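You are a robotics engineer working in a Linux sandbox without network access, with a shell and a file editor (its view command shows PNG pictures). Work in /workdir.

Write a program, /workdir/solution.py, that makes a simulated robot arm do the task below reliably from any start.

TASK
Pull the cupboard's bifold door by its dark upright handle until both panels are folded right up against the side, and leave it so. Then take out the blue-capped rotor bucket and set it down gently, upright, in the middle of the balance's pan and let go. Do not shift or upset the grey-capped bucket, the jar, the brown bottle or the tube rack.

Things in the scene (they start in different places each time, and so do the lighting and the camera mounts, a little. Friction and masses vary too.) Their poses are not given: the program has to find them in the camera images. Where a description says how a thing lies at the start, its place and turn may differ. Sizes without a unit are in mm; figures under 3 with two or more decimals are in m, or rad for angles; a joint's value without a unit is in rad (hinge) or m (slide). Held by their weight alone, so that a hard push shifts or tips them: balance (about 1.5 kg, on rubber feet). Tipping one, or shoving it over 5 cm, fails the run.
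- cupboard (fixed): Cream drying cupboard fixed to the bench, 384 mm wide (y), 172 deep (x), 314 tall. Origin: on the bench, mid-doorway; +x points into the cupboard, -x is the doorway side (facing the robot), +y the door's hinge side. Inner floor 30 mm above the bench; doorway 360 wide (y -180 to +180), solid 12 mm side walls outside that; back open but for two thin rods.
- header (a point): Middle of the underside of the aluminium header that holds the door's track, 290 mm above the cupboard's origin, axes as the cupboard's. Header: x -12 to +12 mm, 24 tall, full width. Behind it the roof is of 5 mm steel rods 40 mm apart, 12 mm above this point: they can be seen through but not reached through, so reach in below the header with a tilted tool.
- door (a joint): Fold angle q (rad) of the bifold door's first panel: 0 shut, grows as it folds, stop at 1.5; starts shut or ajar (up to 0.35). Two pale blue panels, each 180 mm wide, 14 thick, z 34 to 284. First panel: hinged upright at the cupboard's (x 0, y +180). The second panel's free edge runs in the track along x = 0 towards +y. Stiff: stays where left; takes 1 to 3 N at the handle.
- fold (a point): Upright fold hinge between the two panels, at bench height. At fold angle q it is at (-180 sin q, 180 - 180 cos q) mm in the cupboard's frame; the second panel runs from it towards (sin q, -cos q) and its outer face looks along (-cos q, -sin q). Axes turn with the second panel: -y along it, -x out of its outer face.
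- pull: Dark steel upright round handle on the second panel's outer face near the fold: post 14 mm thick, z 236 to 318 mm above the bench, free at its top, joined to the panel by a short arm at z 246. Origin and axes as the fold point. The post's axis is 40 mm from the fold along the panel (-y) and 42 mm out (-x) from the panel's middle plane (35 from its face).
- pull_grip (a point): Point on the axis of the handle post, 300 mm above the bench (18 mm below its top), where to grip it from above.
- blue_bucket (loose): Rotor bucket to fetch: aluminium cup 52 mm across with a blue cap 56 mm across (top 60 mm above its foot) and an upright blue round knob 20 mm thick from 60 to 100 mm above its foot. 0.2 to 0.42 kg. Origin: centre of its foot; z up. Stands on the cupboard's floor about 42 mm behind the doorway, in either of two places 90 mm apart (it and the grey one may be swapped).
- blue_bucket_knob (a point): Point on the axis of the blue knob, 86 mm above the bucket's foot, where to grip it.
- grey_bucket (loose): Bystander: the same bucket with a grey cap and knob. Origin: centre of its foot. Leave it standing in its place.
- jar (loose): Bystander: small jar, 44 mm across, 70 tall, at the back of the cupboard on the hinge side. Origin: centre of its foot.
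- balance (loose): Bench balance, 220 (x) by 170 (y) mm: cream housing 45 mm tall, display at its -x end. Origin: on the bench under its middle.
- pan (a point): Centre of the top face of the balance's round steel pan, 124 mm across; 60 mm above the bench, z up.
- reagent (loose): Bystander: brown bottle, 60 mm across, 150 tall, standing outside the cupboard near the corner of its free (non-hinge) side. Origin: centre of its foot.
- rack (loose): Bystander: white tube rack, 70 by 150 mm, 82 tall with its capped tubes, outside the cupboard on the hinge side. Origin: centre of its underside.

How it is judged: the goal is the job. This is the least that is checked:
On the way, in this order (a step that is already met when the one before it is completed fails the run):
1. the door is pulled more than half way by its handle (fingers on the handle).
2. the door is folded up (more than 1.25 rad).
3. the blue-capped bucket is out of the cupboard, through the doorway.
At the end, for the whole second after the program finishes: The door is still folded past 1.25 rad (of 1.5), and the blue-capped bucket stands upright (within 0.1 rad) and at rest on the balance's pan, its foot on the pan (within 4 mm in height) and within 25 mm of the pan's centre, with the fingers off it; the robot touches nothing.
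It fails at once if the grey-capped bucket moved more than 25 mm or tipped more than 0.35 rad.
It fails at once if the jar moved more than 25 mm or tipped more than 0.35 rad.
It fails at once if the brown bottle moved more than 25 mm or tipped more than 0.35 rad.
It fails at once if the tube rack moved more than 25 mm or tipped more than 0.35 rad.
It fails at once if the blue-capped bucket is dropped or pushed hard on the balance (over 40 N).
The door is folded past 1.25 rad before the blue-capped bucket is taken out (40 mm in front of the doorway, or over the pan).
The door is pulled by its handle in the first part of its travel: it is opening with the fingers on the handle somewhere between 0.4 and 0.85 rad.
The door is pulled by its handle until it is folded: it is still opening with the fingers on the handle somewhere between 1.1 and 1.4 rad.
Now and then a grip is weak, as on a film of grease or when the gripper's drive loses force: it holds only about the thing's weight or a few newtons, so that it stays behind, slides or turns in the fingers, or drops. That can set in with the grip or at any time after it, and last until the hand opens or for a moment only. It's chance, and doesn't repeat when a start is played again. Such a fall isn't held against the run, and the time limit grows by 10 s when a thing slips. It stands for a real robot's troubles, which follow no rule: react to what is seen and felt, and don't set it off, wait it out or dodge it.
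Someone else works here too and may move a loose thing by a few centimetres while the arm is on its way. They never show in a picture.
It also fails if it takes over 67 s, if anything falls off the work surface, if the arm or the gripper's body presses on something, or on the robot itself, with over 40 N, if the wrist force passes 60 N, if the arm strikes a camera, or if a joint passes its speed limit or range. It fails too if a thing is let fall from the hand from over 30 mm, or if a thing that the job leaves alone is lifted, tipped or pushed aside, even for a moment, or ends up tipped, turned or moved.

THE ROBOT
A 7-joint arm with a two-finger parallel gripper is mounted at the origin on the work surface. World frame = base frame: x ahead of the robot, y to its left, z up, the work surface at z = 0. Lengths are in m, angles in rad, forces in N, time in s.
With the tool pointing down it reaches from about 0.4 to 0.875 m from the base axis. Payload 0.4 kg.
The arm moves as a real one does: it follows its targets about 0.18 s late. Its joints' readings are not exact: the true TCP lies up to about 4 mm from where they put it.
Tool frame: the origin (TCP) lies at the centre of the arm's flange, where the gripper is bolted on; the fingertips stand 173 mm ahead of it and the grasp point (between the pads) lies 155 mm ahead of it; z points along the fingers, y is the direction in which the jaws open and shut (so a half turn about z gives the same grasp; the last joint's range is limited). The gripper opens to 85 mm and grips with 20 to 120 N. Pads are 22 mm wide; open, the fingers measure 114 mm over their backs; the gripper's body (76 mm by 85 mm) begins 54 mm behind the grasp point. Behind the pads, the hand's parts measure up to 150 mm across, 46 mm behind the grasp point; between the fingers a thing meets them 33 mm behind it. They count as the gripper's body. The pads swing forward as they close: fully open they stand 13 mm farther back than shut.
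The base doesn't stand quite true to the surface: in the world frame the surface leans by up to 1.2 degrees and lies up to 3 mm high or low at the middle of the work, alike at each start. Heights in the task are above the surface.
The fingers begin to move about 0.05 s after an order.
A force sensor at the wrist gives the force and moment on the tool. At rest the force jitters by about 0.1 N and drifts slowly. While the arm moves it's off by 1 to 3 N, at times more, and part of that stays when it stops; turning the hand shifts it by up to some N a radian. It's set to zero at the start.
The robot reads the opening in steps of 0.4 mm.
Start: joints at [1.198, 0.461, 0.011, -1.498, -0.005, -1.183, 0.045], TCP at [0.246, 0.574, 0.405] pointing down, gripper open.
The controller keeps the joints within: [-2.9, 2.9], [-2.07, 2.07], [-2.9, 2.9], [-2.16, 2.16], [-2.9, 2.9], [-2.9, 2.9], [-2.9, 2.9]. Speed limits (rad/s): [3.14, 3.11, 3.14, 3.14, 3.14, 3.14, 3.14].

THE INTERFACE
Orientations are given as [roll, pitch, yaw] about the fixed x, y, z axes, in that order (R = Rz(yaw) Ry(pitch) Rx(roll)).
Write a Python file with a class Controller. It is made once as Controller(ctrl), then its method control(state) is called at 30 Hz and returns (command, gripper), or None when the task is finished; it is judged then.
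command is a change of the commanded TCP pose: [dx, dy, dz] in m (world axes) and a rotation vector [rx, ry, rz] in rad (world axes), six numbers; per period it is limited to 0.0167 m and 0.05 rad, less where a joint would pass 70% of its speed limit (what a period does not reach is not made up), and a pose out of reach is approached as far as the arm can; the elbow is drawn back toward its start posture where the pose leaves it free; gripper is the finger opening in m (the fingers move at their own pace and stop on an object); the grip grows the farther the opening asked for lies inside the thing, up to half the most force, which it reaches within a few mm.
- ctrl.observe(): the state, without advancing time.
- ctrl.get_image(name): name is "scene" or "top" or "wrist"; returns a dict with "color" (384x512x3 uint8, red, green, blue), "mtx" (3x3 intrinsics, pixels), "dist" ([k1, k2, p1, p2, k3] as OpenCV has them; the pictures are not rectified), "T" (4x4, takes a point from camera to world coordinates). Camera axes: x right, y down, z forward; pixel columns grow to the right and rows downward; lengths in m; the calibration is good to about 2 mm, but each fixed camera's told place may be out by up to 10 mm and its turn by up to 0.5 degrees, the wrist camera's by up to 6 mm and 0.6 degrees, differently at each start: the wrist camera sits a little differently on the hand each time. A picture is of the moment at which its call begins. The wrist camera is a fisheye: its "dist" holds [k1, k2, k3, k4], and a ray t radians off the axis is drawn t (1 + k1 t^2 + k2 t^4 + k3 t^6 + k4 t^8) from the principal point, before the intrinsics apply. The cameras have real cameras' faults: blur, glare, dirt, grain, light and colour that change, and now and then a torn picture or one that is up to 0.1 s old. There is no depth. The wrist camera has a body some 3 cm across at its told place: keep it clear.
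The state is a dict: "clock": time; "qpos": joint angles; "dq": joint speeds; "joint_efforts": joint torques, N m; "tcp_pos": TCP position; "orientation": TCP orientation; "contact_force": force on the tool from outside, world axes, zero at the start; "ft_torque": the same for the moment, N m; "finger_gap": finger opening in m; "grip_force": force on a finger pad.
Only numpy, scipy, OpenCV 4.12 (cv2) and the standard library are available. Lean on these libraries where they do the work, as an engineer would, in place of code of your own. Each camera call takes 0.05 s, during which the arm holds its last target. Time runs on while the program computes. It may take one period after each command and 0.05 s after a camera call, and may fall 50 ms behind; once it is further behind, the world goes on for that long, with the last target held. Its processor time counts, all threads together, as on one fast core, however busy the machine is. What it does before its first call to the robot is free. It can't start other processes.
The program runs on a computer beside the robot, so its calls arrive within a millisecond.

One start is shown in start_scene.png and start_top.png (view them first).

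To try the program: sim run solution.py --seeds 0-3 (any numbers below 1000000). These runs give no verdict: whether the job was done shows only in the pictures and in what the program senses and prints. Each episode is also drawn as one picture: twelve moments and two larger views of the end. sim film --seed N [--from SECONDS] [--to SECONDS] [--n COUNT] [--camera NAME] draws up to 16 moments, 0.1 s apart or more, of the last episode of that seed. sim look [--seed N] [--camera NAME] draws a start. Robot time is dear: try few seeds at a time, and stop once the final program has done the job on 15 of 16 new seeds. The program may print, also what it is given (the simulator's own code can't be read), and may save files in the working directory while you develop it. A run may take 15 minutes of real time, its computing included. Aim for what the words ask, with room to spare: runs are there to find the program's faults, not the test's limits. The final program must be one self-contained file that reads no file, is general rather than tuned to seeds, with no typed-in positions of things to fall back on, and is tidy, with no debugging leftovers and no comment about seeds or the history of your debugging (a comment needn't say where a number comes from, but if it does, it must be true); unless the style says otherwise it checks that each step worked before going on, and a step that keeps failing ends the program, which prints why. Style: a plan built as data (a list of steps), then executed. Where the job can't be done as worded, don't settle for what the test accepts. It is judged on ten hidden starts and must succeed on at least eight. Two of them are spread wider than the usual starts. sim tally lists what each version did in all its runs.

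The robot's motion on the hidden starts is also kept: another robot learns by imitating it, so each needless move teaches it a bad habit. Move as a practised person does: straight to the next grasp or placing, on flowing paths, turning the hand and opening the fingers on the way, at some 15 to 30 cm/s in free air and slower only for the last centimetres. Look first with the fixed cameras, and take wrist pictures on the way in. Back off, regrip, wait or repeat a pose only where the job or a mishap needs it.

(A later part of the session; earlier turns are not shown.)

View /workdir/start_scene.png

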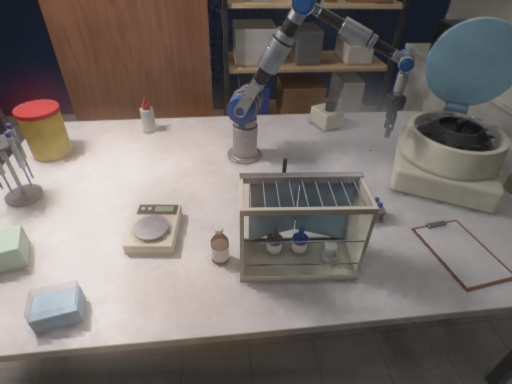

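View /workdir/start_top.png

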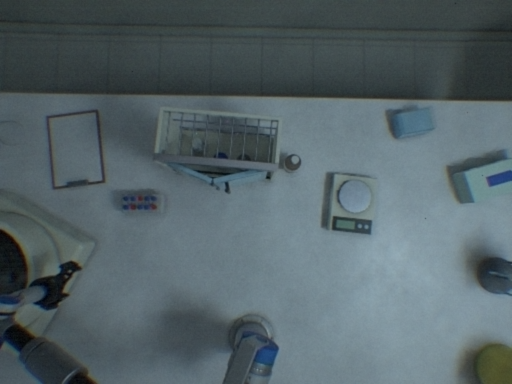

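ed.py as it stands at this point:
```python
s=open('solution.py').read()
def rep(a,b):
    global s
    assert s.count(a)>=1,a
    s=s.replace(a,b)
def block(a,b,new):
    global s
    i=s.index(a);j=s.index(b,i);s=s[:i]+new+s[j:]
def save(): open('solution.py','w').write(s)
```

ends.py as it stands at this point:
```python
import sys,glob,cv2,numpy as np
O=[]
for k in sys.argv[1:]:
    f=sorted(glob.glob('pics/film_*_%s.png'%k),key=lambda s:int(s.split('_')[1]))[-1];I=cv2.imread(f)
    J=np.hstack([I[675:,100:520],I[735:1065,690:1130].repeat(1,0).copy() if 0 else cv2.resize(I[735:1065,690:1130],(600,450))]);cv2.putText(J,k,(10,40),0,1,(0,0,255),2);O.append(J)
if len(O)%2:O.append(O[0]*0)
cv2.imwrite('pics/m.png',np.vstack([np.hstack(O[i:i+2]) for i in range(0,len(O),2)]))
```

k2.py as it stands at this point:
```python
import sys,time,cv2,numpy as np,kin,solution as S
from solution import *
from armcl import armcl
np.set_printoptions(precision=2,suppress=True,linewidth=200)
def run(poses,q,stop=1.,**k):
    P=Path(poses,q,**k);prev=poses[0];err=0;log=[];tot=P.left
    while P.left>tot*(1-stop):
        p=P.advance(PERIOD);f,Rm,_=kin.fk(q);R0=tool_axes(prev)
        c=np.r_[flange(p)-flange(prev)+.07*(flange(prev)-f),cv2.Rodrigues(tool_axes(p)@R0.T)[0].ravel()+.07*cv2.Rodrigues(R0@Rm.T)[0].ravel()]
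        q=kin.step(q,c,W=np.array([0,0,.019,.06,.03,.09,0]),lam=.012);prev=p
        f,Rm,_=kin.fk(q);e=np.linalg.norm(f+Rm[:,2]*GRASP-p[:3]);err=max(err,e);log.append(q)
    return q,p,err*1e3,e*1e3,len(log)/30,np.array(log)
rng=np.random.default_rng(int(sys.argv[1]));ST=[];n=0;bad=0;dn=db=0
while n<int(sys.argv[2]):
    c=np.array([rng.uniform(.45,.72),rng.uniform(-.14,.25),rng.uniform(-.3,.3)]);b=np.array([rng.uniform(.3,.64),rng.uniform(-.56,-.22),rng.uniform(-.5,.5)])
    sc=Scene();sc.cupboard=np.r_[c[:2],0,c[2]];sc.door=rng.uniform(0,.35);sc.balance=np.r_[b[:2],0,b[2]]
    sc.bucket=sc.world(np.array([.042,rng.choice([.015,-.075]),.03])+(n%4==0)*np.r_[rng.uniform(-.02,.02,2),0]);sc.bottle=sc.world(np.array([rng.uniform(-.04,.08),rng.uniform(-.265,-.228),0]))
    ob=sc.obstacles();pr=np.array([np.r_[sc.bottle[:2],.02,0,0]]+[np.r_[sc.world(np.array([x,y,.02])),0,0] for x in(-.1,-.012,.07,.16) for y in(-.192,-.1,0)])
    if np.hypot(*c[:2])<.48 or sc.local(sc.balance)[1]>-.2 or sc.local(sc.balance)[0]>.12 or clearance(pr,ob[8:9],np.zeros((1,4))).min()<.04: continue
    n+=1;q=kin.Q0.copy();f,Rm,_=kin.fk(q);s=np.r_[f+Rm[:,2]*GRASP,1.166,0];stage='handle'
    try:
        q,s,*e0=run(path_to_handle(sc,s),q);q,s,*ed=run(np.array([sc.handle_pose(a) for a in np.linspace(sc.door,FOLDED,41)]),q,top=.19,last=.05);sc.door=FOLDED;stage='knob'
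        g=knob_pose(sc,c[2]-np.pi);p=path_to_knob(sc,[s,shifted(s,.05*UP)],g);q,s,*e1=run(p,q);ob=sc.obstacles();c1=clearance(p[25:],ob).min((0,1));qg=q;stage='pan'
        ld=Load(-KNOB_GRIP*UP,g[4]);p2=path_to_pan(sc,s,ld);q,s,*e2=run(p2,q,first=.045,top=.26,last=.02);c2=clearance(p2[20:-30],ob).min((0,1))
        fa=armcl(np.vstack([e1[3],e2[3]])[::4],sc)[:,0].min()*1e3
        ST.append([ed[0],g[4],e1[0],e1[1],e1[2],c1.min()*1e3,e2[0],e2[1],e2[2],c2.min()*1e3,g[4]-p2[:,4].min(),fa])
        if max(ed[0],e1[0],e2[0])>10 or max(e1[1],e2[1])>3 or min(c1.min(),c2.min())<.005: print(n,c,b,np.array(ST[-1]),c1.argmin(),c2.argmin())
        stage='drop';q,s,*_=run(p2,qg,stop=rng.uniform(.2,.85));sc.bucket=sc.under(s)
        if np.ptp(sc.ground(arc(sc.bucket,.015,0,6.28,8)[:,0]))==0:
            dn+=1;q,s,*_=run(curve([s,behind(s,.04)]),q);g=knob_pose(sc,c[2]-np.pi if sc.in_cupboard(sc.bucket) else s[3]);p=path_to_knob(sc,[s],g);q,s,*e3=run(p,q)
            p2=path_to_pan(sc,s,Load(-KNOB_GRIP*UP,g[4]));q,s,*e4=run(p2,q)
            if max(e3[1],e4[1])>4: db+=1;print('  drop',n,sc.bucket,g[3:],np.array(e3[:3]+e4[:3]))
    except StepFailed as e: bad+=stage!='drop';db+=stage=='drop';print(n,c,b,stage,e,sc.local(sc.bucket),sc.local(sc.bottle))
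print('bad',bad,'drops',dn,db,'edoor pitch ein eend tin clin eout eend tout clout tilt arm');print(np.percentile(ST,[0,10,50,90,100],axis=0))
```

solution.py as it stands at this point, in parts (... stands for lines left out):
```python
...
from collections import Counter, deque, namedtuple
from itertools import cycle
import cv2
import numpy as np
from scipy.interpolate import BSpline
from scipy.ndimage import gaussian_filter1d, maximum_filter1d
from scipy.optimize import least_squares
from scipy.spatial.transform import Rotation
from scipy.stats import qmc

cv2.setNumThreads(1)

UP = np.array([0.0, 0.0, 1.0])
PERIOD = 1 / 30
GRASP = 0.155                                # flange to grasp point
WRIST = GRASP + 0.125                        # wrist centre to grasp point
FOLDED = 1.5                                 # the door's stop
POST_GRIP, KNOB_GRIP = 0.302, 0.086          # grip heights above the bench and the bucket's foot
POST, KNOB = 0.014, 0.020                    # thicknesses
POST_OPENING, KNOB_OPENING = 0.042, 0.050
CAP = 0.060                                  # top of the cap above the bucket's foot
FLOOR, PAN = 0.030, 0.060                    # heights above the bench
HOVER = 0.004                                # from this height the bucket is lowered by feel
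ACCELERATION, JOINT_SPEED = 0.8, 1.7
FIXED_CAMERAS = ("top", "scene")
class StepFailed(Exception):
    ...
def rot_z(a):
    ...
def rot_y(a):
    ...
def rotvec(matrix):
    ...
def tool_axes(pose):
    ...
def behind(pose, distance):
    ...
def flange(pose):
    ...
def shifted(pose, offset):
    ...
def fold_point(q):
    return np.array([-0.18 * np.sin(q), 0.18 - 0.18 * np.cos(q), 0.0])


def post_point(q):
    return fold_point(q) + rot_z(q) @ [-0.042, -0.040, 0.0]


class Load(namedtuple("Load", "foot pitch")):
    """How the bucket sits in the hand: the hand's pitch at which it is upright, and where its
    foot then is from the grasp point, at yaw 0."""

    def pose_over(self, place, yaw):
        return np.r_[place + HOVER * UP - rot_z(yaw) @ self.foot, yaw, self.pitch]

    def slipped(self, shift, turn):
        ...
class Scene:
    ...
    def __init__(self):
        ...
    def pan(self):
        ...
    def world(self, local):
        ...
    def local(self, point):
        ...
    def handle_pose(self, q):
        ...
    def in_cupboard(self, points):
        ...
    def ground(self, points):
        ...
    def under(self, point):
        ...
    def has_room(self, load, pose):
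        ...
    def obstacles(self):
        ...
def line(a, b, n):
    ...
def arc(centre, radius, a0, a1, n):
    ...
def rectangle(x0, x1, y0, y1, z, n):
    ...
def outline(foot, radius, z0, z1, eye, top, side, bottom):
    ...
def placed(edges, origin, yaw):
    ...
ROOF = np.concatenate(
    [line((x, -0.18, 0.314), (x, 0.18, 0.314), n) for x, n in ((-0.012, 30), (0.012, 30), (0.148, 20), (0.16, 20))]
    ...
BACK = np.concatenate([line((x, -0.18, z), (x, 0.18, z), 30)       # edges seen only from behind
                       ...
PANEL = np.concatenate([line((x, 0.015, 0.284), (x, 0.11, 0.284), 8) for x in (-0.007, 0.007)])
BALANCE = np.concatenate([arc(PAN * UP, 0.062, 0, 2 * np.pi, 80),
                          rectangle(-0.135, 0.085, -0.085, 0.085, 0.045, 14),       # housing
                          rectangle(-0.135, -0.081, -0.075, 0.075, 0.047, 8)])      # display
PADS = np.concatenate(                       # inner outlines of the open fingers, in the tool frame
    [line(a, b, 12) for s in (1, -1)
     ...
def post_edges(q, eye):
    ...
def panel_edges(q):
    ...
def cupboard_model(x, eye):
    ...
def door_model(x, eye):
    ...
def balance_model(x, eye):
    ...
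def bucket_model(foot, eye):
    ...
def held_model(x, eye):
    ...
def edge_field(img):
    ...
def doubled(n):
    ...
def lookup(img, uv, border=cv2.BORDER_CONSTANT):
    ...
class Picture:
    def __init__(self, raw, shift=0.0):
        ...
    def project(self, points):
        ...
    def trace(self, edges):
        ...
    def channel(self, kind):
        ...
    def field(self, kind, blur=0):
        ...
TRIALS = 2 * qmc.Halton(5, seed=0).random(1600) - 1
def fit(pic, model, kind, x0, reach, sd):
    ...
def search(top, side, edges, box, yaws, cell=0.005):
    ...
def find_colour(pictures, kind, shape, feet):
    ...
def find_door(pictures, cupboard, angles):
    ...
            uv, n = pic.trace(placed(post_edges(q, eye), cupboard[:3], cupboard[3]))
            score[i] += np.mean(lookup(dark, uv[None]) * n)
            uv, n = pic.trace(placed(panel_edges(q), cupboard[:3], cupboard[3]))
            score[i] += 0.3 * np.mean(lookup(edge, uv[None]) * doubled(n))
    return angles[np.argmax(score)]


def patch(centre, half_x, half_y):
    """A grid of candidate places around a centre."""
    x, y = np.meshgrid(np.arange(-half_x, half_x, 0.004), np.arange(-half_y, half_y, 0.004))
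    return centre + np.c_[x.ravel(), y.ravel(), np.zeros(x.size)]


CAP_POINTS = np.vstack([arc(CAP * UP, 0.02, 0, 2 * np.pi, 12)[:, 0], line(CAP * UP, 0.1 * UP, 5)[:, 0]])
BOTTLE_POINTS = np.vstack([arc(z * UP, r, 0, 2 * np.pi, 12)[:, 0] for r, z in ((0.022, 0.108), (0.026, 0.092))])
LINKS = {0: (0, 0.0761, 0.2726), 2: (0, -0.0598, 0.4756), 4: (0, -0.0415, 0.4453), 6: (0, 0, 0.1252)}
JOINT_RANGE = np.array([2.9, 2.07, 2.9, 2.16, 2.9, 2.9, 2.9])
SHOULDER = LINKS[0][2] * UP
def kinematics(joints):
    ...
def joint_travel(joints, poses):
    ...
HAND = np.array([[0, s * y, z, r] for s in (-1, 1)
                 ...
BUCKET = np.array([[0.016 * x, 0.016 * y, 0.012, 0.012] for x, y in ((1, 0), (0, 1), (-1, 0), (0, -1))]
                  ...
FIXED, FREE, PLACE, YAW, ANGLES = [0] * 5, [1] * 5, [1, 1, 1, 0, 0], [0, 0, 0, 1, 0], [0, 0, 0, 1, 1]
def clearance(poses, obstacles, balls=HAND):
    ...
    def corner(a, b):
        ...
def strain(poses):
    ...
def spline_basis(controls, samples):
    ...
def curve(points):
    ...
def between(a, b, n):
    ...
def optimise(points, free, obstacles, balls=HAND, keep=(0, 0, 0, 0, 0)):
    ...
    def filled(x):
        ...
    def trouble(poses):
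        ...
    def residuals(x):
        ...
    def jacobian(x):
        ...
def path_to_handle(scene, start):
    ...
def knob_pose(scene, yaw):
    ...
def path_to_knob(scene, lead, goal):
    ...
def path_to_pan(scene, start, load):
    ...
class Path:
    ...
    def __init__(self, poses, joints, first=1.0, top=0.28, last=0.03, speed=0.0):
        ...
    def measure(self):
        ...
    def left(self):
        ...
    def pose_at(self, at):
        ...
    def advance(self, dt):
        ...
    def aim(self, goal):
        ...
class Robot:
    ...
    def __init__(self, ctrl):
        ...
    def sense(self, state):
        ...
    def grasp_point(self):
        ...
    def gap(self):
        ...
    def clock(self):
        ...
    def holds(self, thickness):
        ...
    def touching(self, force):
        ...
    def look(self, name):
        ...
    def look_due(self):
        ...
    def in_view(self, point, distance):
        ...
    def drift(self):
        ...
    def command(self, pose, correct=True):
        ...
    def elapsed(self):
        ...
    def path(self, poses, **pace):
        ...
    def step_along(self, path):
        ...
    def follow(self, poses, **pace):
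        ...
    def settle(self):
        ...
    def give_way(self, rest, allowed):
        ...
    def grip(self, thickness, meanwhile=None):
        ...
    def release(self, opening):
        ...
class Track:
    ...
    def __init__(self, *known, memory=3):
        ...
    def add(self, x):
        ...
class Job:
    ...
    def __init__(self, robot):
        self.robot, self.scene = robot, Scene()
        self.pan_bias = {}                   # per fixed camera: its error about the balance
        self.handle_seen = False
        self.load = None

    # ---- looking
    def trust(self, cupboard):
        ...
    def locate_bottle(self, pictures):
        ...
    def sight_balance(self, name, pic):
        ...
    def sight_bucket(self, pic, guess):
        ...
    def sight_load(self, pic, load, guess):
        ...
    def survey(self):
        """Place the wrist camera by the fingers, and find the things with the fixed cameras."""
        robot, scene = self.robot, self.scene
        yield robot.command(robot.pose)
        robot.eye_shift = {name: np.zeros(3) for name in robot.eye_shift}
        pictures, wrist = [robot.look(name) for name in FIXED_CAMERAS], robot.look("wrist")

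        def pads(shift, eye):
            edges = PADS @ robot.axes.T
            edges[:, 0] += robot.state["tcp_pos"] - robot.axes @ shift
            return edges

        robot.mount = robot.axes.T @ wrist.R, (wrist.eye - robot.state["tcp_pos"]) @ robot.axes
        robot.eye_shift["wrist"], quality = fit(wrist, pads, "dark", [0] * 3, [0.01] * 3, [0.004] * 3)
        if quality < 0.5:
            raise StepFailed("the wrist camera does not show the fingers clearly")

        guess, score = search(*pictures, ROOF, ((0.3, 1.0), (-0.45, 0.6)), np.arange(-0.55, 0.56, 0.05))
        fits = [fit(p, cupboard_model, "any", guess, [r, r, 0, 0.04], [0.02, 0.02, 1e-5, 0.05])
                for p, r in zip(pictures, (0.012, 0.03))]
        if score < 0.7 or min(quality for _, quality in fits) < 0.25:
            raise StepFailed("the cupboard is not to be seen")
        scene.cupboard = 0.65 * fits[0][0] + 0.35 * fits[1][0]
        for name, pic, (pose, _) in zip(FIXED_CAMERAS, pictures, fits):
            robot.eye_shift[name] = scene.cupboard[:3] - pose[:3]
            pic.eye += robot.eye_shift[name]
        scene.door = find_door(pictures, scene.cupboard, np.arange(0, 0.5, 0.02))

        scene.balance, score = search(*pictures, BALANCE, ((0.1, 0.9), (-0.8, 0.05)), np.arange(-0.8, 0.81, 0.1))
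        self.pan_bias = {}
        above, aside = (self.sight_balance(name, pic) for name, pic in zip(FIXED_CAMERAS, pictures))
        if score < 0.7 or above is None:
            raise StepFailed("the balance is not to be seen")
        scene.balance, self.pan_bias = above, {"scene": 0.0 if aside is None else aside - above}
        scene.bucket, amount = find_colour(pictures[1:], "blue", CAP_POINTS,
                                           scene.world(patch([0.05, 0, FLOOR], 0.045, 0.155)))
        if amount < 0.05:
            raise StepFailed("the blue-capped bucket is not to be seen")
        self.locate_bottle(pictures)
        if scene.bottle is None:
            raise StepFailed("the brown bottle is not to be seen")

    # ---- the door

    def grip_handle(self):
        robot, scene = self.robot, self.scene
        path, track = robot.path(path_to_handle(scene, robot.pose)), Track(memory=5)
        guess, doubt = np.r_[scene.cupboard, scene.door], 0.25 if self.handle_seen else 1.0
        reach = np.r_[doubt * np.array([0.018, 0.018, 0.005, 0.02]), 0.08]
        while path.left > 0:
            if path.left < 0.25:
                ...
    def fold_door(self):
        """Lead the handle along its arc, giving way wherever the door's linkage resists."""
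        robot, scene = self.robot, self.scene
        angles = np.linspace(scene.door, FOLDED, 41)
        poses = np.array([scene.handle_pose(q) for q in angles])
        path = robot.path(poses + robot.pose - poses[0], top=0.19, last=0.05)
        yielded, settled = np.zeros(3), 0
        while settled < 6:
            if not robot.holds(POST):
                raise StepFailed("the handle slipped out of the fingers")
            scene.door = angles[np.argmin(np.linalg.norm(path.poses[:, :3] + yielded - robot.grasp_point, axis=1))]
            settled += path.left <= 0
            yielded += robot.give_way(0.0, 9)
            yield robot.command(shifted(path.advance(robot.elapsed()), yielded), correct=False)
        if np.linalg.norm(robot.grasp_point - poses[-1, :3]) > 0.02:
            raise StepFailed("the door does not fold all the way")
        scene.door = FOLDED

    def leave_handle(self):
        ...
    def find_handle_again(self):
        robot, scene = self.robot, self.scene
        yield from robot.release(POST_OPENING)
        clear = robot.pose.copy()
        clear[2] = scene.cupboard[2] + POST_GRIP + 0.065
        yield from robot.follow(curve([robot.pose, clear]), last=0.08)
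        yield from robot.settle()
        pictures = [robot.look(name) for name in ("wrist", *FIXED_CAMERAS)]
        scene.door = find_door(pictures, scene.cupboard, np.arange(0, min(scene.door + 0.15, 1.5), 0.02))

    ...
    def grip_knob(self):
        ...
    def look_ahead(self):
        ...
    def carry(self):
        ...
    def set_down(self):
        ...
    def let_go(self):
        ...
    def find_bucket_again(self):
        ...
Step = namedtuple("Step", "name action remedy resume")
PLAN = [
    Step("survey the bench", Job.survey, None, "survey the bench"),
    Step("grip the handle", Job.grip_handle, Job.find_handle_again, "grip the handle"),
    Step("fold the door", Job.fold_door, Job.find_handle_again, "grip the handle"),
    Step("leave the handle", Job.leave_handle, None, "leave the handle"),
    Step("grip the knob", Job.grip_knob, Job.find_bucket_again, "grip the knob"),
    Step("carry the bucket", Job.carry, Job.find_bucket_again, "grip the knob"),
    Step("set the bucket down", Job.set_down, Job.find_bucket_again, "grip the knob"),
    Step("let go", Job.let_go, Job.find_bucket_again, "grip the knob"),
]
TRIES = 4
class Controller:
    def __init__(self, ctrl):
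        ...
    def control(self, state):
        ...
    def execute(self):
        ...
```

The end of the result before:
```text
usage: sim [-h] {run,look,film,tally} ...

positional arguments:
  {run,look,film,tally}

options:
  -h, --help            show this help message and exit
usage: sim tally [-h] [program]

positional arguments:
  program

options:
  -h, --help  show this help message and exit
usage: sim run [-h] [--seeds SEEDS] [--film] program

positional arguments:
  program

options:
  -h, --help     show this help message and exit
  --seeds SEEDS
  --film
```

```bash
cd /workdir && sim tally solution.py; for s in 100 101 102 103 104 105 106 107 108 109 110 111; do sim film --seed $s --from 0 --to 30 --n 2 --camera top; done; python3 -c "
import cv2,glob
for f in sorted(glob.glob('pics/part_*_10[01].png')): print(f,cv2.imread(f).shape)"
```

```text
version 1, probe.py: 2 runs, on seeds 0-1; peak wrist force 0 N, highest fall 0 mm, largest shift of a thing to be left alone 0 mm
version 2, probe.py: 16 runs, on seeds 10-25; peak wrist force 0 N, highest fall 0 mm, largest shift of a thing to be left alone 0 mm
version 3, explore.py: 1 runs, on seeds 0; peak wrist force 1 N, highest fall 0 mm, largest shift of a thing to be left alone 0 mm
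version 4, explore.py: 1 runs, on seeds 12; peak wrist force 1 N, highest fall 0 mm, largest shift of a thing to be left alone 0 mm
version 5, run.py: 1 runs, on seeds 12; peak wrist force 27 N, highest fall 0 mm, largest shift of a thing to be left alone 0 mm
version 6, run.py: 3 runs, on seeds 0,11,18; peak wrist force 22 N, highest fall 0 mm, largest shift of a thing to be left alone 0 mm
version 7, run.py: 4 runs, on seeds 30-33; peak wrist force 22 N, highest fall 0 mm, largest shift of a thing to be left alone 0 mm
version 8, inject.py: 1 runs, on seeds 31; peak wrist force 22 N, highest fall 0 mm, largest shift of a thing to be left alone 0 mm
version 9, inject.py: 1 runs, on seeds 32; peak wrist force 22 N, highest fall 0 mm, largest shift of a thing to be left alone 0 mm
version 10, solution.py as it stands: 12 runs, on seeds 100-111; peak wrist force 22 N, highest fall 0 mm, largest shift of a thing to be left alone 3 mm
picture: /workdir/pics/part_2_100.png
picture: /workdir/pics/part_3_101.png
picture: /workdir/pics/part_4_102.png
picture: /workdir/pics/part_5_103.png
picture: /workdir/pics/part_6_104.png
picture: /workdir/pics/part_7_105.png
picture: /workdir/pics/part_8_106.png
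picture: /workdir/pics/part_9_107.png
picture: /workdir/pics/part_10_108.png
picture: /workdir/pics/part_11_109.png
picture: /workdir/pics/part_12_110.png
picture: /workdir/pics/part_13_111.png
pics/part_2_100.png (450, 1200, 3)
pics/part_3_101.png (450, 1200, 3)
```

```bash
cd /workdir && python3 - <<'E'
import cv2,glob,numpy as np
O=[]
for s in range(100,112):
    I=cv2.imread(glob.glob('pics/part_*_%d.png'%s)[0]).astype(np.float32);a,b=I[:,:600],I[:,600:]
    a=cv2.GaussianBlur(a,(0,0),.6);b=cv2.GaussianBlur(b,(0,0),.6);b*=np.median(a,(0,1))/np.median(b,(0,1))
    d=np.clip(128+3*(b-a),0,255)[90:320,120:440];d=cv2.resize(d,None,fx=2,fy=2).astype(np.uint8);cv2.putText(d,str(s),(5,25),0,.8,(0,0,255),2);O.append(d)
cv2.imwrite('pics/m.png',np.vstack([np.hstack(O[i:i+3]) for i in range(0,12,3)]))
E
```

View /workdir/pics/m.png

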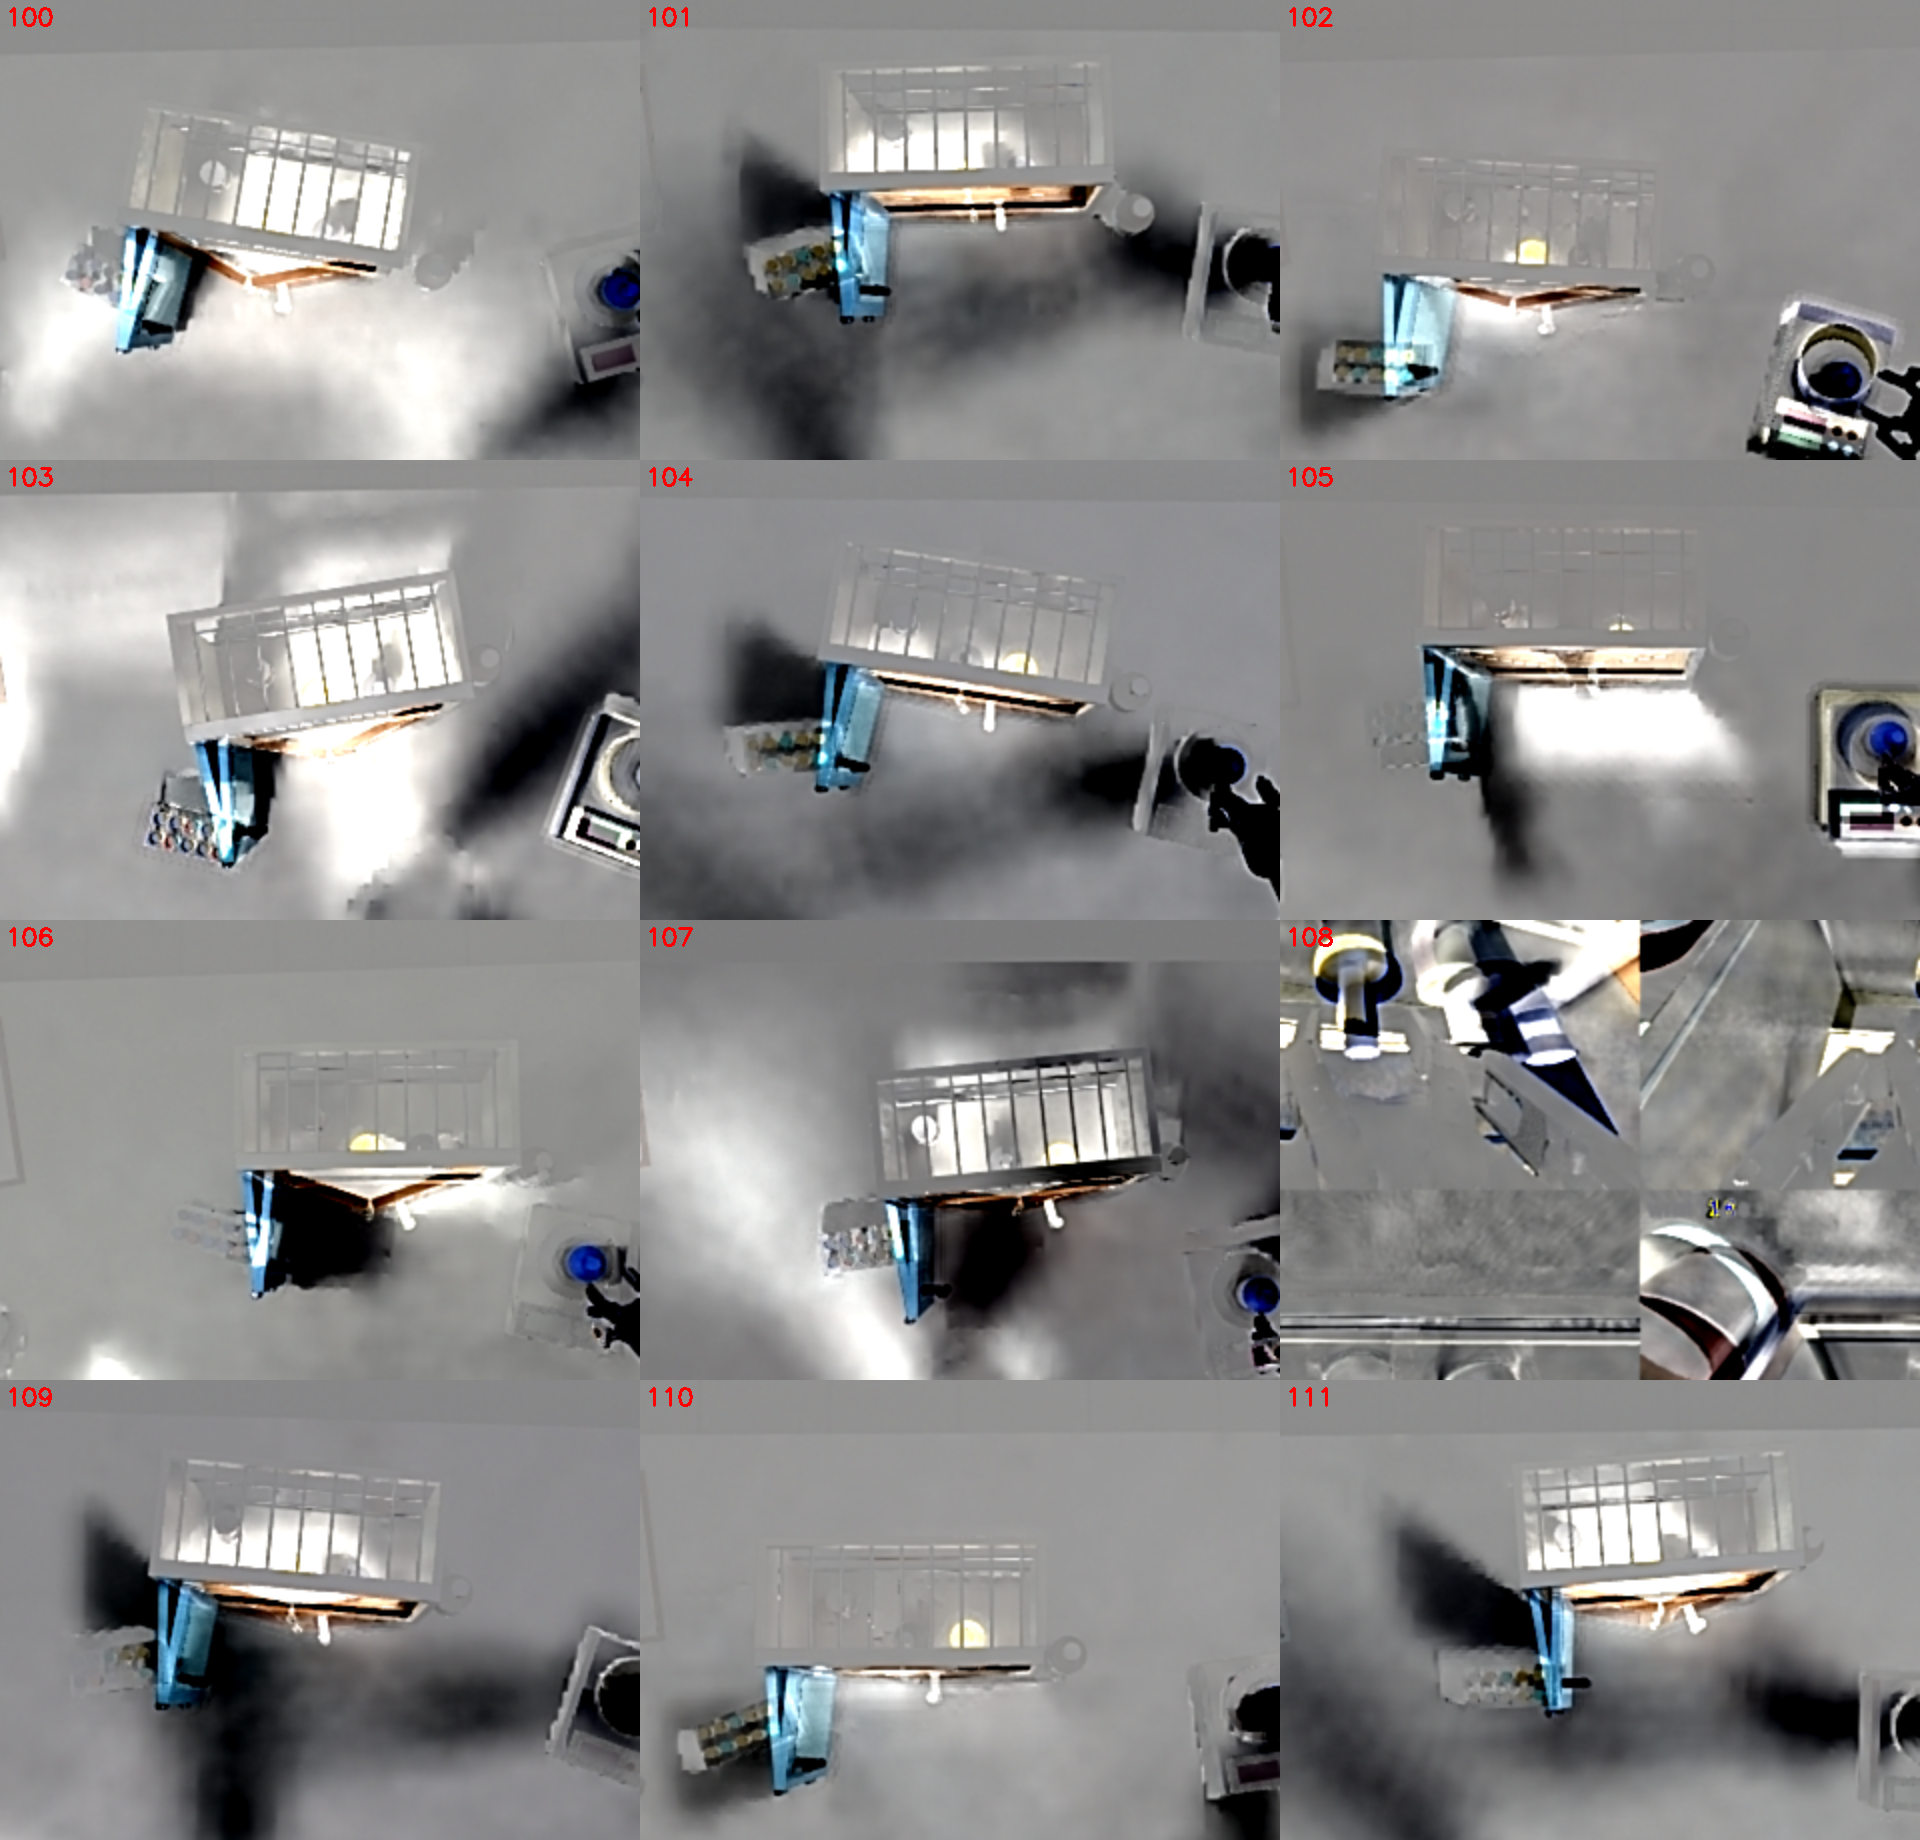

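```bash
cd /workdir && cat t5.py; cat > rk0.py <<'E'
import solution as S,pickle,numpy as np,cv2
def survey(raws,st):
    class C:
        def observe(s): return st
        def get_image(s,n): return raws[n]
    r=S.Robot(C());r.sense(st);j=S.Job(r);list(j.survey());return j
def starts():
    for k in [0,1,*range(10,26)]:
        d=pickle.load(open('data/s%d.pkl'%k,'rb'));yield k,d
E
python3 - <<'E'
import pickle
d=pickle.load(open('/workdir/data/s10.pkl','rb'));print(type(d),d.keys() if isinstance(d,dict) else len(d))
E
sim film --seed 103 --from 5.4 --to 7.2 --n 4 --camera top;sim look --seed 103 --camera top
```

```text
import solution as S,pickle,numpy as np,cv2,time,glob,sys
from t1 import draw
np.set_printoptions(precision=3,suppress=True,linewidth=190)
class C:
    def __init__(s,d): s.d=d
    def observe(s): return s.d['st']
    def get_image(s,n): return s.d[n]
L=[]
for n in('fit','search','find_colour'):
    def w(f):
        def g(*a,**k): r=f(*a,**k);L.append(r[1]);return r
        return g
    setattr(S,n,w(getattr(S,n)))
O=[]
for f in sorted(glob.glob(sys.argv[1] if len(sys.argv)>1 else 'data/s*.pkl')):
    d=pickle.load(open(f,'rb'));r=S.Robot(C(d));r.sense(d['st']);j=S.Job(r);L.clear();t=time.time()
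    try: list(j.survey())
    except S.StepFailed as e: print(f,e,np.array(L));continue
    s=j.scene;print(f[5:-4],'%.2f'%(time.time()-t),np.array(L).round(2),s.cupboard[[0,1,3]],'q%.2f'%s.door,s.local(s.bucket)[:2],s.local(s.bottle)[:2],r.eye_shift['wrist'])
    row=[]
    for n in('top','scene'):
        p=S.Picture(d[n],r.eye_shift[n])
        E=np.concatenate([S.placed(S.post_edges(s.door,s.local(p.eye)),s.cupboard[:3],s.cupboard[3])[::3],S.bucket_model(s.bucket,p.eye)[::4],S.outline(s.bottle,.03,0,.1,p.eye,8,4,6),S.balance_model(s.balance,0)[:80:4]])
        I=draw(p,E,2);u,v=(p.project(s.world(np.array([0,-.17,.17])))*2).astype(int);row.append(I[v-110:v+110,u-170:u+170])
    O.append(np.hstack(row))
while len(O)%3:O.append(O[0]*0)
cv2.imwrite('pics/m.png',np.vstack([np.hstack(O[i:i+3]) for i in range(0,len(O),3)]))
<class 'dict'> dict_keys(['scene', 'top', 'wrist', 'st'])
picture: /workdir/pics/part_14_103.png
picture: /workdir/pics/look_26.png
```

```bash
cd /workdir && cat > rk0.py <<'E'
import solution as S,pickle,numpy as np,cv2
class C:
    def __init__(s,d): s.d=d
    def observe(s): return s.d['st']
    def get_image(s,n): return s.d[n]
def starts():
    for k in [0,1,*range(10,26)]: yield k,pickle.load(open('data/s%d.pkl'%k,'rb'))
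    for k in range(30,34):
        L=pickle.load(open('data/r%d.pkl'%k,'rb'));yield k,dict(st=L['ticks'][0][0],top=L['pics'][0][0],scene=L['pics'][1][0],wrist=L['pics'][2][0])
def surveyed():
    for k,d in starts():
        r=S.Robot(C(d));r.sense(d['st']);j=S.Job(r);list(j.survey());yield k,d,j
def ortho(j,d,n,z=.082,px=.001):
    p=S.Picture(d[n],j.robot.eye_shift[n]);y,x=np.meshgrid(np.arange(.42,.1,-px),np.arange(.05,-.25,-px))
    P=j.scene.world(np.stack([x,y,0*x+z],-1));I=cv2.remap(np.ascontiguousarray(d[n]['color'][...,::-1]),p.project(P).astype(np.float32),None,cv2.INTER_CUBIC)
    f=lambda a:(int((.42-a[1])/px),int((.05-a[0])/px))
    a=np.array([0,.18,0]);n_=S.rot_z(-1.5)@[.007,0,0]
    cv2.line(I,f(a-n_),f(S.fold_point(1.5)-n_),(0,255,0),1);return I
if __name__=='__main__':
  O=[]
  for k,d,j in surveyed():
    I=ortho(j,d,'top');cv2.putText(I,str(k),(5,25),0,.8,(0,0,255),2);O.append(I)
  while len(O)%6:O.append(O[0]*0)
  cv2.imwrite('pics/m.png',np.vstack([np.hstack(O[i:i+6]) for i in range(0,len(O),6)]))
E
python3 rk0.py
```

View /workdir/pics/m.png

View /workdir/pics/part_14_103.png

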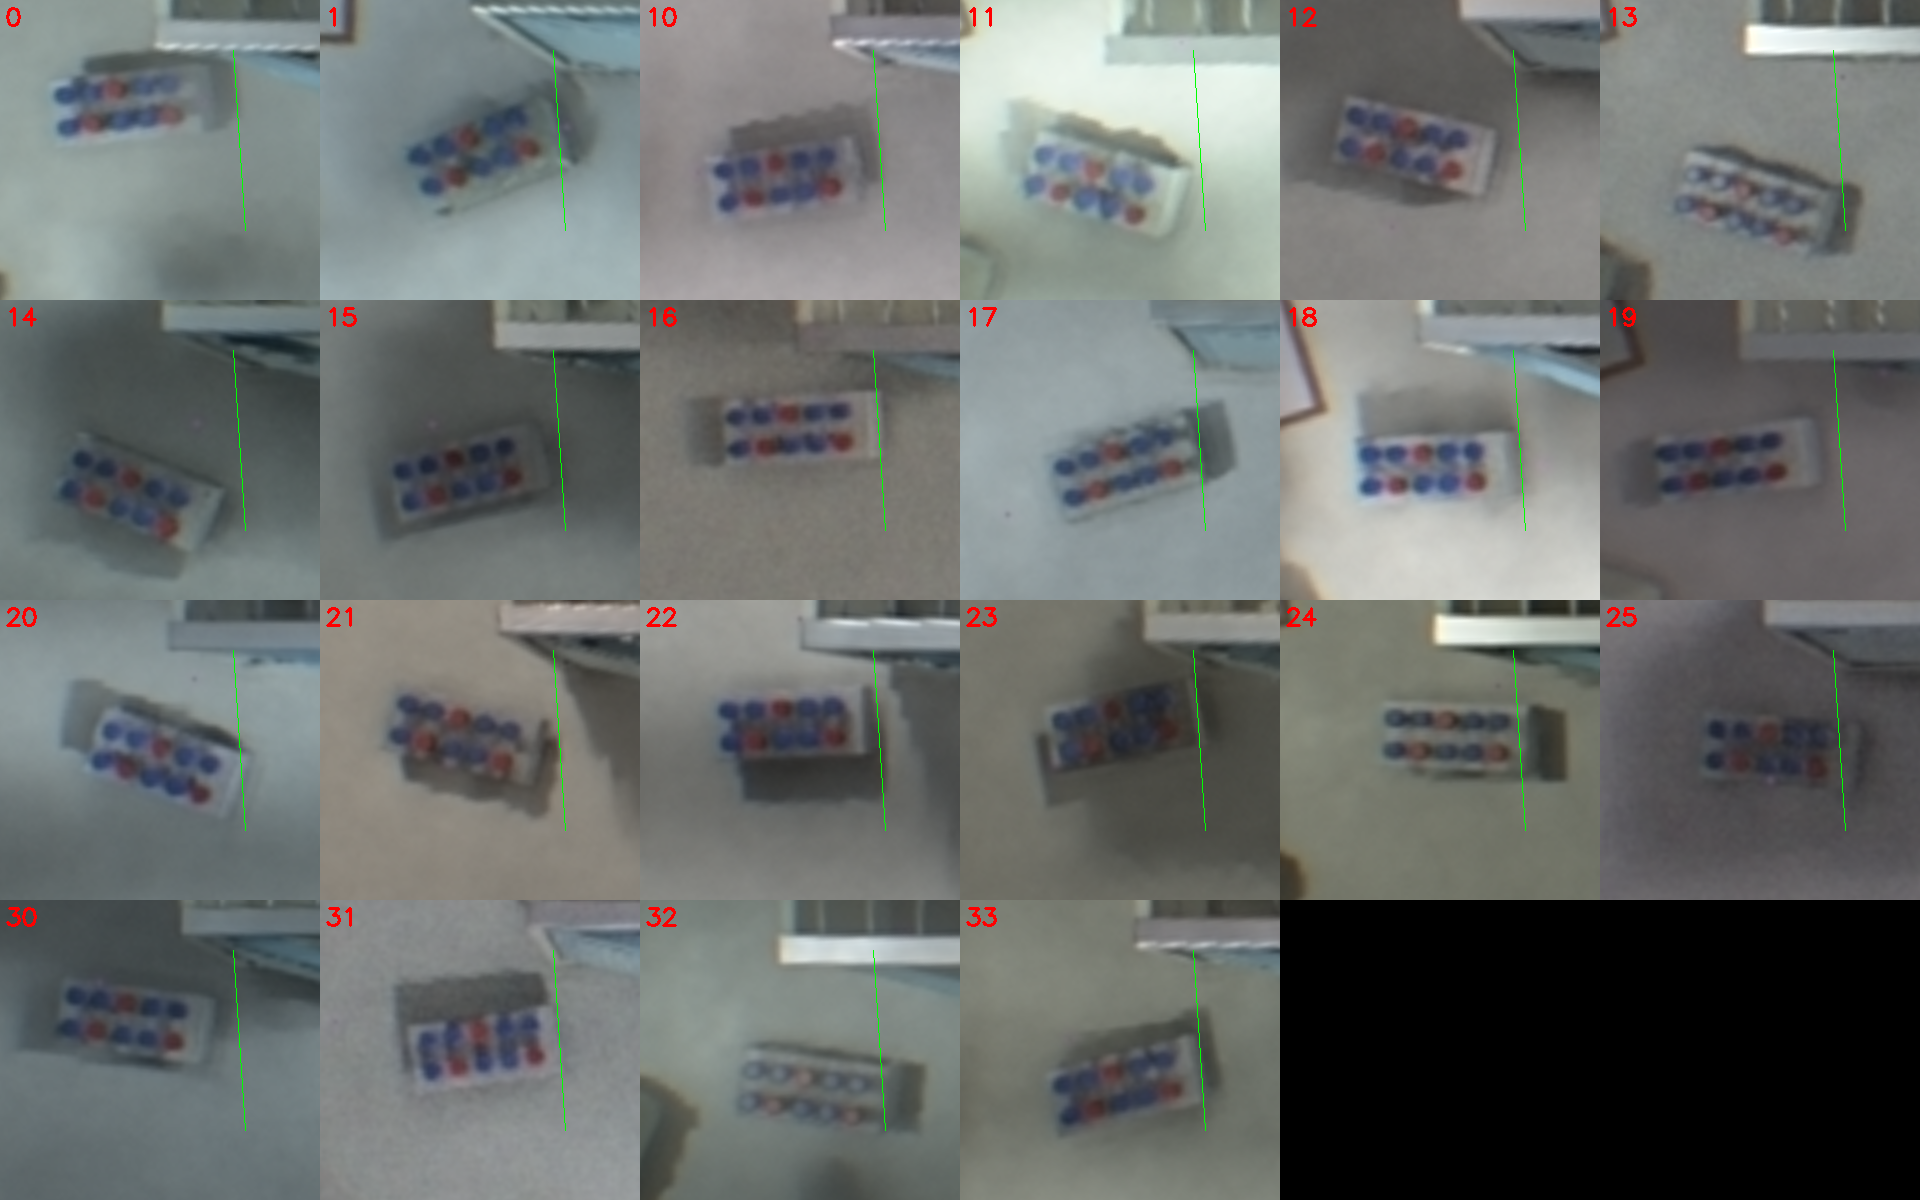

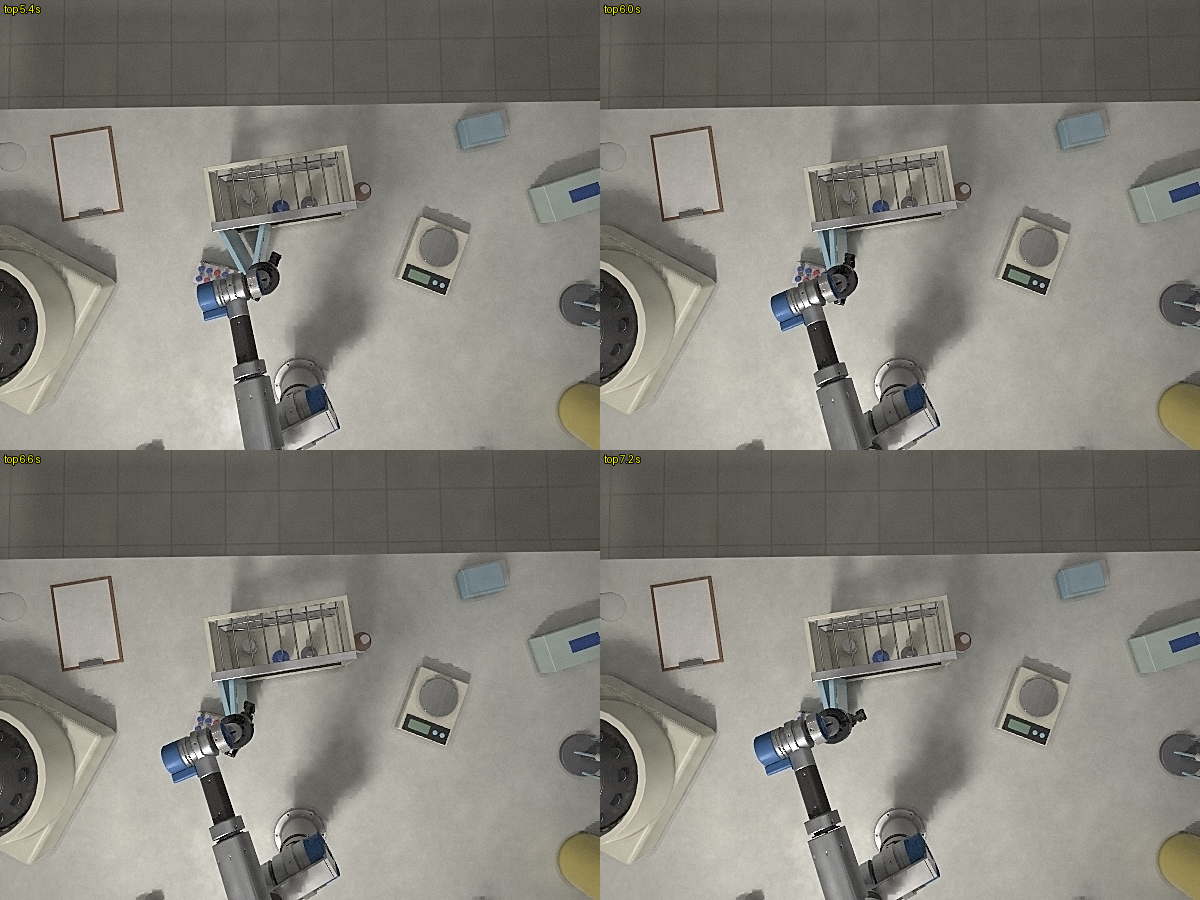

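```bash
cd /workdir && cat probe.py; cat > rk1.py <<'E'
from rk0 import *
import time
np.set_printoptions(precision=3,suppress=True,linewidth=190)
def caps(a=.016,b=.026):
    return np.array([[x*a,y*b,1 if (x,y) in((1,0),(-1,1),(-1,-2)) else -1] for x in(1,-1) for y in range(-2,3)])
def find(p,sc,T,cell=.002,z=.08):
    x,y=np.meshgrid(np.arange(-.3,.12,cell),np.arange(.12,.48,cell));plane=np.stack([x,y,0*x+z],-1)
    r,g,b=cv2.split(S.lookup(p.channel('any'),p.project(sc.world(plane))));tint=np.clip((r-b)/(r+g+b+.3),-.15,.15)
    u,v=np.meshgrid(np.arange(-30,31)*cell,np.arange(-38,39)*cell);best=(-1,)
    for yaw in np.arange(-.7,.71,.04):
        c=T[:,:2]@S.rot_z(yaw)[:2,:2].T;t=(np.exp(-((u[...,None]-c[:,0])**2+(v[...,None]-c[:,1])**2)/.009**2)@T[:,2]).astype(np.float32)
        _,s,_,at=cv2.minMaxLoc(cv2.matchTemplate(tint,t,cv2.TM_CCOEFF_NORMED))
        if s>best[0]: best=(s,plane[at[1]+38,at[0]+30,:2],yaw)
    return best
def limit(c,yaw,gap):
    P=(S.placed(S.rectangle(-.035,.035,-.075,.075,0,30),np.r_[c,0],yaw)[:,0]-[0,.18,0]);r=np.hypot(P[:,0],P[:,1]);P=P[r<.19];r=r[r<.19]
    return (np.arctan2(-P[:,0],-P[:,1])%(2*np.pi)-np.arcsin(np.minimum((.007+gap)/r,1))).min()
if __name__=='__main__':
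  A=[]
  for k,d,j in surveyed():
    p=S.Picture(d['top'],j.robot.eye_shift['top']);t=time.time();s,c,yaw=find(p,j.scene,caps());t=time.time()-t
    A.append([find(p,j.scene,caps(a,b))[0] for a,b in((.015,.026),(.016,.026),(.017,.026),(.016,.025),(.016,.027))])
    print(k,'%.2f'%s,c,'%.2f'%yaw,'%dms'%(t*1e3),np.array([limit(c,yaw,g) for g in(0,.003,.006)]),p.eye)
  print(np.mean(A,0))
E
python3 rk1.py
```

```text
import pickle
class Controller:
    def __init__(s, ctrl):
        s.c=ctrl
    def control(s, st):
        d={n:s.c.get_image(n) for n in ("scene","top","wrist")}
        d['st']=st
        pickle.dump(d,open('/workdir/data/last.pkl','wb'))
        return None
0 0.87 [-0.056  0.304] 0.10 60ms [2.007 1.975 1.943] [ 0.453 -0.007  1.326]
1 0.90 [-0.102  0.268] 0.38 48ms [1.559 1.531 1.502] [ 0.445 -0.002  1.344]
10 0.91 [-0.13   0.284] 0.14 51ms [1.688 1.668 1.649] [ 0.481 -0.007  1.355]
11 0.83 [-0.136  0.292] -0.30 54ms [1.753 1.73  1.707] [ 0.448 -0.009  1.356]
12 0.91 [-0.094  0.296] -0.22 39ms [1.861 1.842 1.822] [0.463 0.007 1.338]
13 0.80 [-0.156  0.28 ] -0.30 47ms [1.648 1.628 1.607] [ 0.474 -0.001  1.354]
14 0.89 [-0.142  0.296] -0.38 65ms [1.761 1.74  1.719] [0.472 0.004 1.344]
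15 0.91 [-0.124  0.282] 0.26 62ms [1.671 1.649 1.628] [0.453 0.005 1.352]
16 0.92 [-0.08   0.272] 0.06 54ms [1.645 1.617 1.59 ] [ 0.457 -0.017  1.348]
17 0.92 [-0.116  0.264] 0.30 55ms [1.534 1.51  1.486] [0.484 0.013 1.335]
18 0.85 [-0.118  0.28 ] 0.06 64ms [1.679 1.659 1.639] [ 0.468 -0.015  1.345]
19 0.91 [-0.114  0.3  ] 0.14 51ms [1.813 1.792 1.771] [ 0.471 -0.005  1.343]
20 0.87 [-0.112  0.264] -0.34 37ms [1.523 1.495 1.466] [0.477 0.02  1.355]
21 0.88 [-0.084  0.286] -0.26 50ms [1.815 1.775 1.734] [0.469 0.015 1.339]
22 0.89 [-0.074  0.28 ] 0.06 56ms [1.725 1.696 1.668] [ 0.443 -0.009  1.324]
23 0.88 [-0.074  0.264] 0.22 38ms [1.531 1.498 1.465] [0.463 0.007 1.358]
24 0.90 [-0.086  0.254] -0.02 53ms [1.409 1.353 1.295] [0.466 0.02  1.337]
25 0.91 [-0.098  0.254] -0.06 55ms [1.427 1.383 1.339] [ 0.452 -0.012  1.35 ]
30 0.93 [-0.068  0.296] -0.14 55ms [1.906 1.881 1.857] [ 0.458 -0.015  1.322]
31 0.92 [-0.098  0.26 ] 0.14 44ms [1.521 1.496 1.472] [0.449 0.011 1.352]
32 0.81 [-0.144  0.258] -0.14 43ms [1.505 1.48  1.455] [ 0.464 -0.003  1.336]
33 0.91 [-0.138  0.264] 0.26 58ms [1.543 1.523 1.503] [ 0.472 -0.002  1.329]
[0.885 0.887 0.88  0.878 0.88 ]
```

```bash
cd /workdir && cp solution.py sol_v10.py && cat > e12.py <<'E'
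from ed import *
rep("FOLDED = 1.5                                 # the door's stop\n",
"""DOOR_STOP, LEAST_FOLD = 1.5, 1.33            # the door is folded less only where the rack is in its way
RACK_DOUBT = 0.004                           # allowance for error in the rack's place
""")
rep('''def patch(centre, half_x, half_y):''','''# The rack's tube caps: x, y, and 1 for red or -1 for blue.
TUBES = np.array([[0.016 * x, 0.026 * y, 1 if (x, y) in ((1, 0), (-1, 1), (-1, -2)) else -1]
                  for x in (-1, 1) for y in range(-2, 3)])


def find_rack(top, scene, cell=0.002):
    """Points on the rack's outline in the cupboard's frame, and how well its caps match, up to 1."""
    plane = np.stack(np.meshgrid(np.arange(-0.32, 0.14, cell), np.arange(0.12, 0.48, cell), 0.08), -1)[:, :, 0]
    r, g, b = cv2.split(lookup(top.channel("any"), top.project(scene.world(plane))))
    tint = np.clip((r - b) / (r + g + b + 0.3), -0.15, 0.15)
    u, v = (cell * a[..., None] for a in np.meshgrid(np.arange(-30, 31), np.arange(-38, 39)))
    best = (-np.inf, None)
    for yaw in np.arange(-0.7, 0.71, 0.04):
        x, y, red = (TUBES @ rot_z(yaw).T).T
        template = np.exp(-((u - x) ** 2 + (v - y) ** 2) / 0.009 ** 2) @ red
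        _, score, _, at = cv2.minMaxLoc(cv2.matchTemplate(tint, np.float32(template), cv2.TM_CCOEFF_NORMED))
        if score > best[0]:
            best = (score, placed(rectangle(-0.035, 0.035, -0.075, 0.075, 0, 50), plane[at[1] + 38, at[0] + 30], yaw))
    return best[1][:, 0], best[0]


def patch(centre, half_x, half_y):''')
rep('''class Load(namedtuple''','''def widest_fold(points, gap):
    """The fold angle at which the first panel comes within the gap of the points, or meets its stop."""
    ahead, inward = -points[:, 0], 0.18 - points[:, 1]
    radius = np.hypot(ahead, inward)
    angles = np.arctan2(ahead, inward) % (2 * np.pi) - np.arcsin(np.minimum((0.007 + gap) / radius, 1))
    return angles[radius < 0.195].min(initial=DOOR_STOP)


class Load(namedtuple''')
rep('''            raise StepFailed("the brown bottle is not to be seen")
''','''            raise StepFailed("the brown bottle is not to be seen")

        rack, score = find_rack(pictures[0], scene)
        if score < 0.55:
            raise StepFailed("the tube rack is not to be seen")
        if widest_fold(rack, -RACK_DOUBT) < LEAST_FOLD:
            raise StepFailed("the door cannot be folded without pushing the tube rack aside")
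        self.folded = max(widest_fold(rack, RACK_DOUBT), LEAST_FOLD)
        if self.folded < DOOR_STOP:
            print(f"The tube rack is in the door's way: folding to {self.folded:.2f} rad, not {DOOR_STOP}.")
''')
rep('''        self.handle_seen = False
        self.load = None
''','''        self.handle_seen = False
        self.folded = None                   # the angle to fold the door to
        self.load = None
''')
rep("angles = np.linspace(scene.door, FOLDED, 41)","angles = np.linspace(scene.door, self.folded, 41)")
rep("np.linalg.norm(path.poses[:, :3] + yielded - robot.grasp_point, axis=1)","np.linalg.norm(path.poses[:, :3] - robot.grasp_point, axis=1)")
rep('''        if np.linalg.norm(robot.grasp_point - poses[-1, :3]) > 0.02:
            raise StepFailed("the door does not fold all the way")
        scene.door = FOLDED
''','''        if scene.door < self.folded - 0.07:
            raise StepFailed("the door does not fold all the way")
''')
rep("np.arange(0, min(scene.door + 0.15, 1.5), 0.02)","np.arange(0, min(scene.door + 0.15, DOOR_STOP), 0.02)")
save()
E
python3 e12.py; python3 -m pyflakes solution.py; awk 'length>118' solution.py; python3 - <<'E'
from rk0 import *
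for k,d,j in surveyed(): print(k,'%.2f'%j.folded,end='; ')
E
sed -i 's/^    n+=1;q=kin/    FOLDED=float(sys.argv[3]);n+=1;q=kin/; s/sc.door=FOLDED;/sc.door=FOLDED-.03;/' k2.py; OMP_NUM_THREADS=1 OPENBLAS_NUM_THREADS=1 timeout 1500 python3 k2.py 2 100 1.33
```

```text
0 1.50; 1 1.50; 10 1.50; 11 1.50; 12 1.50; 13 1.50; 14 1.50; 15 1.50; 16 1.50; 17 1.50; 18 1.50; 19 1.50; The tube rack is in the door's way: folding to 1.48 rad, not 1.5.
20 1.48; 21 1.50; 22 1.50; The tube rack is in the door's way: folding to 1.49 rad, not 1.5.
23 1.49; The tube rack is in the door's way: folding to 1.33 rad, not 1.5.
24 1.33; The tube rack is in the door's way: folding to 1.37 rad, not 1.5.
25 1.37; 30 1.50; The tube rack is in the door's way: folding to 1.49 rad, not 1.5.
31 1.49; The tube rack is in the door's way: folding to 1.47 rad, not 1.5.
32 1.47; 33 1.50;   drop 39 [ 0.37 -0.09  0.  ] [-2.01  0.5 ] [18.31 18.31  1.57 18.    0.43  1.77]
bad 0 drops 89 1 edoor pitch ein eend tin clin eout eend tout clout tilt arm
[[  0.     0.58   0.     0.     3.53   7.82   0.     0.     2.73  10.05   0.    86.48]
 [  0.     0.65   0.     0.     3.67  14.12   0.     0.     3.03  14.92   0.   109.67]
 [  0.01   0.7    0.     0.     3.73  14.79   0.     0.     3.72  20.53   0.   111.7 ]
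 [  0.01   0.75   0.01   0.     3.83  15.11   0.01   0.01   4.18  30.95   0.09 118.97]
 [  0.01   0.98   0.55   0.44   4.07  15.34   2.28   0.42   4.7   34.94   0.32 118.98]]
```

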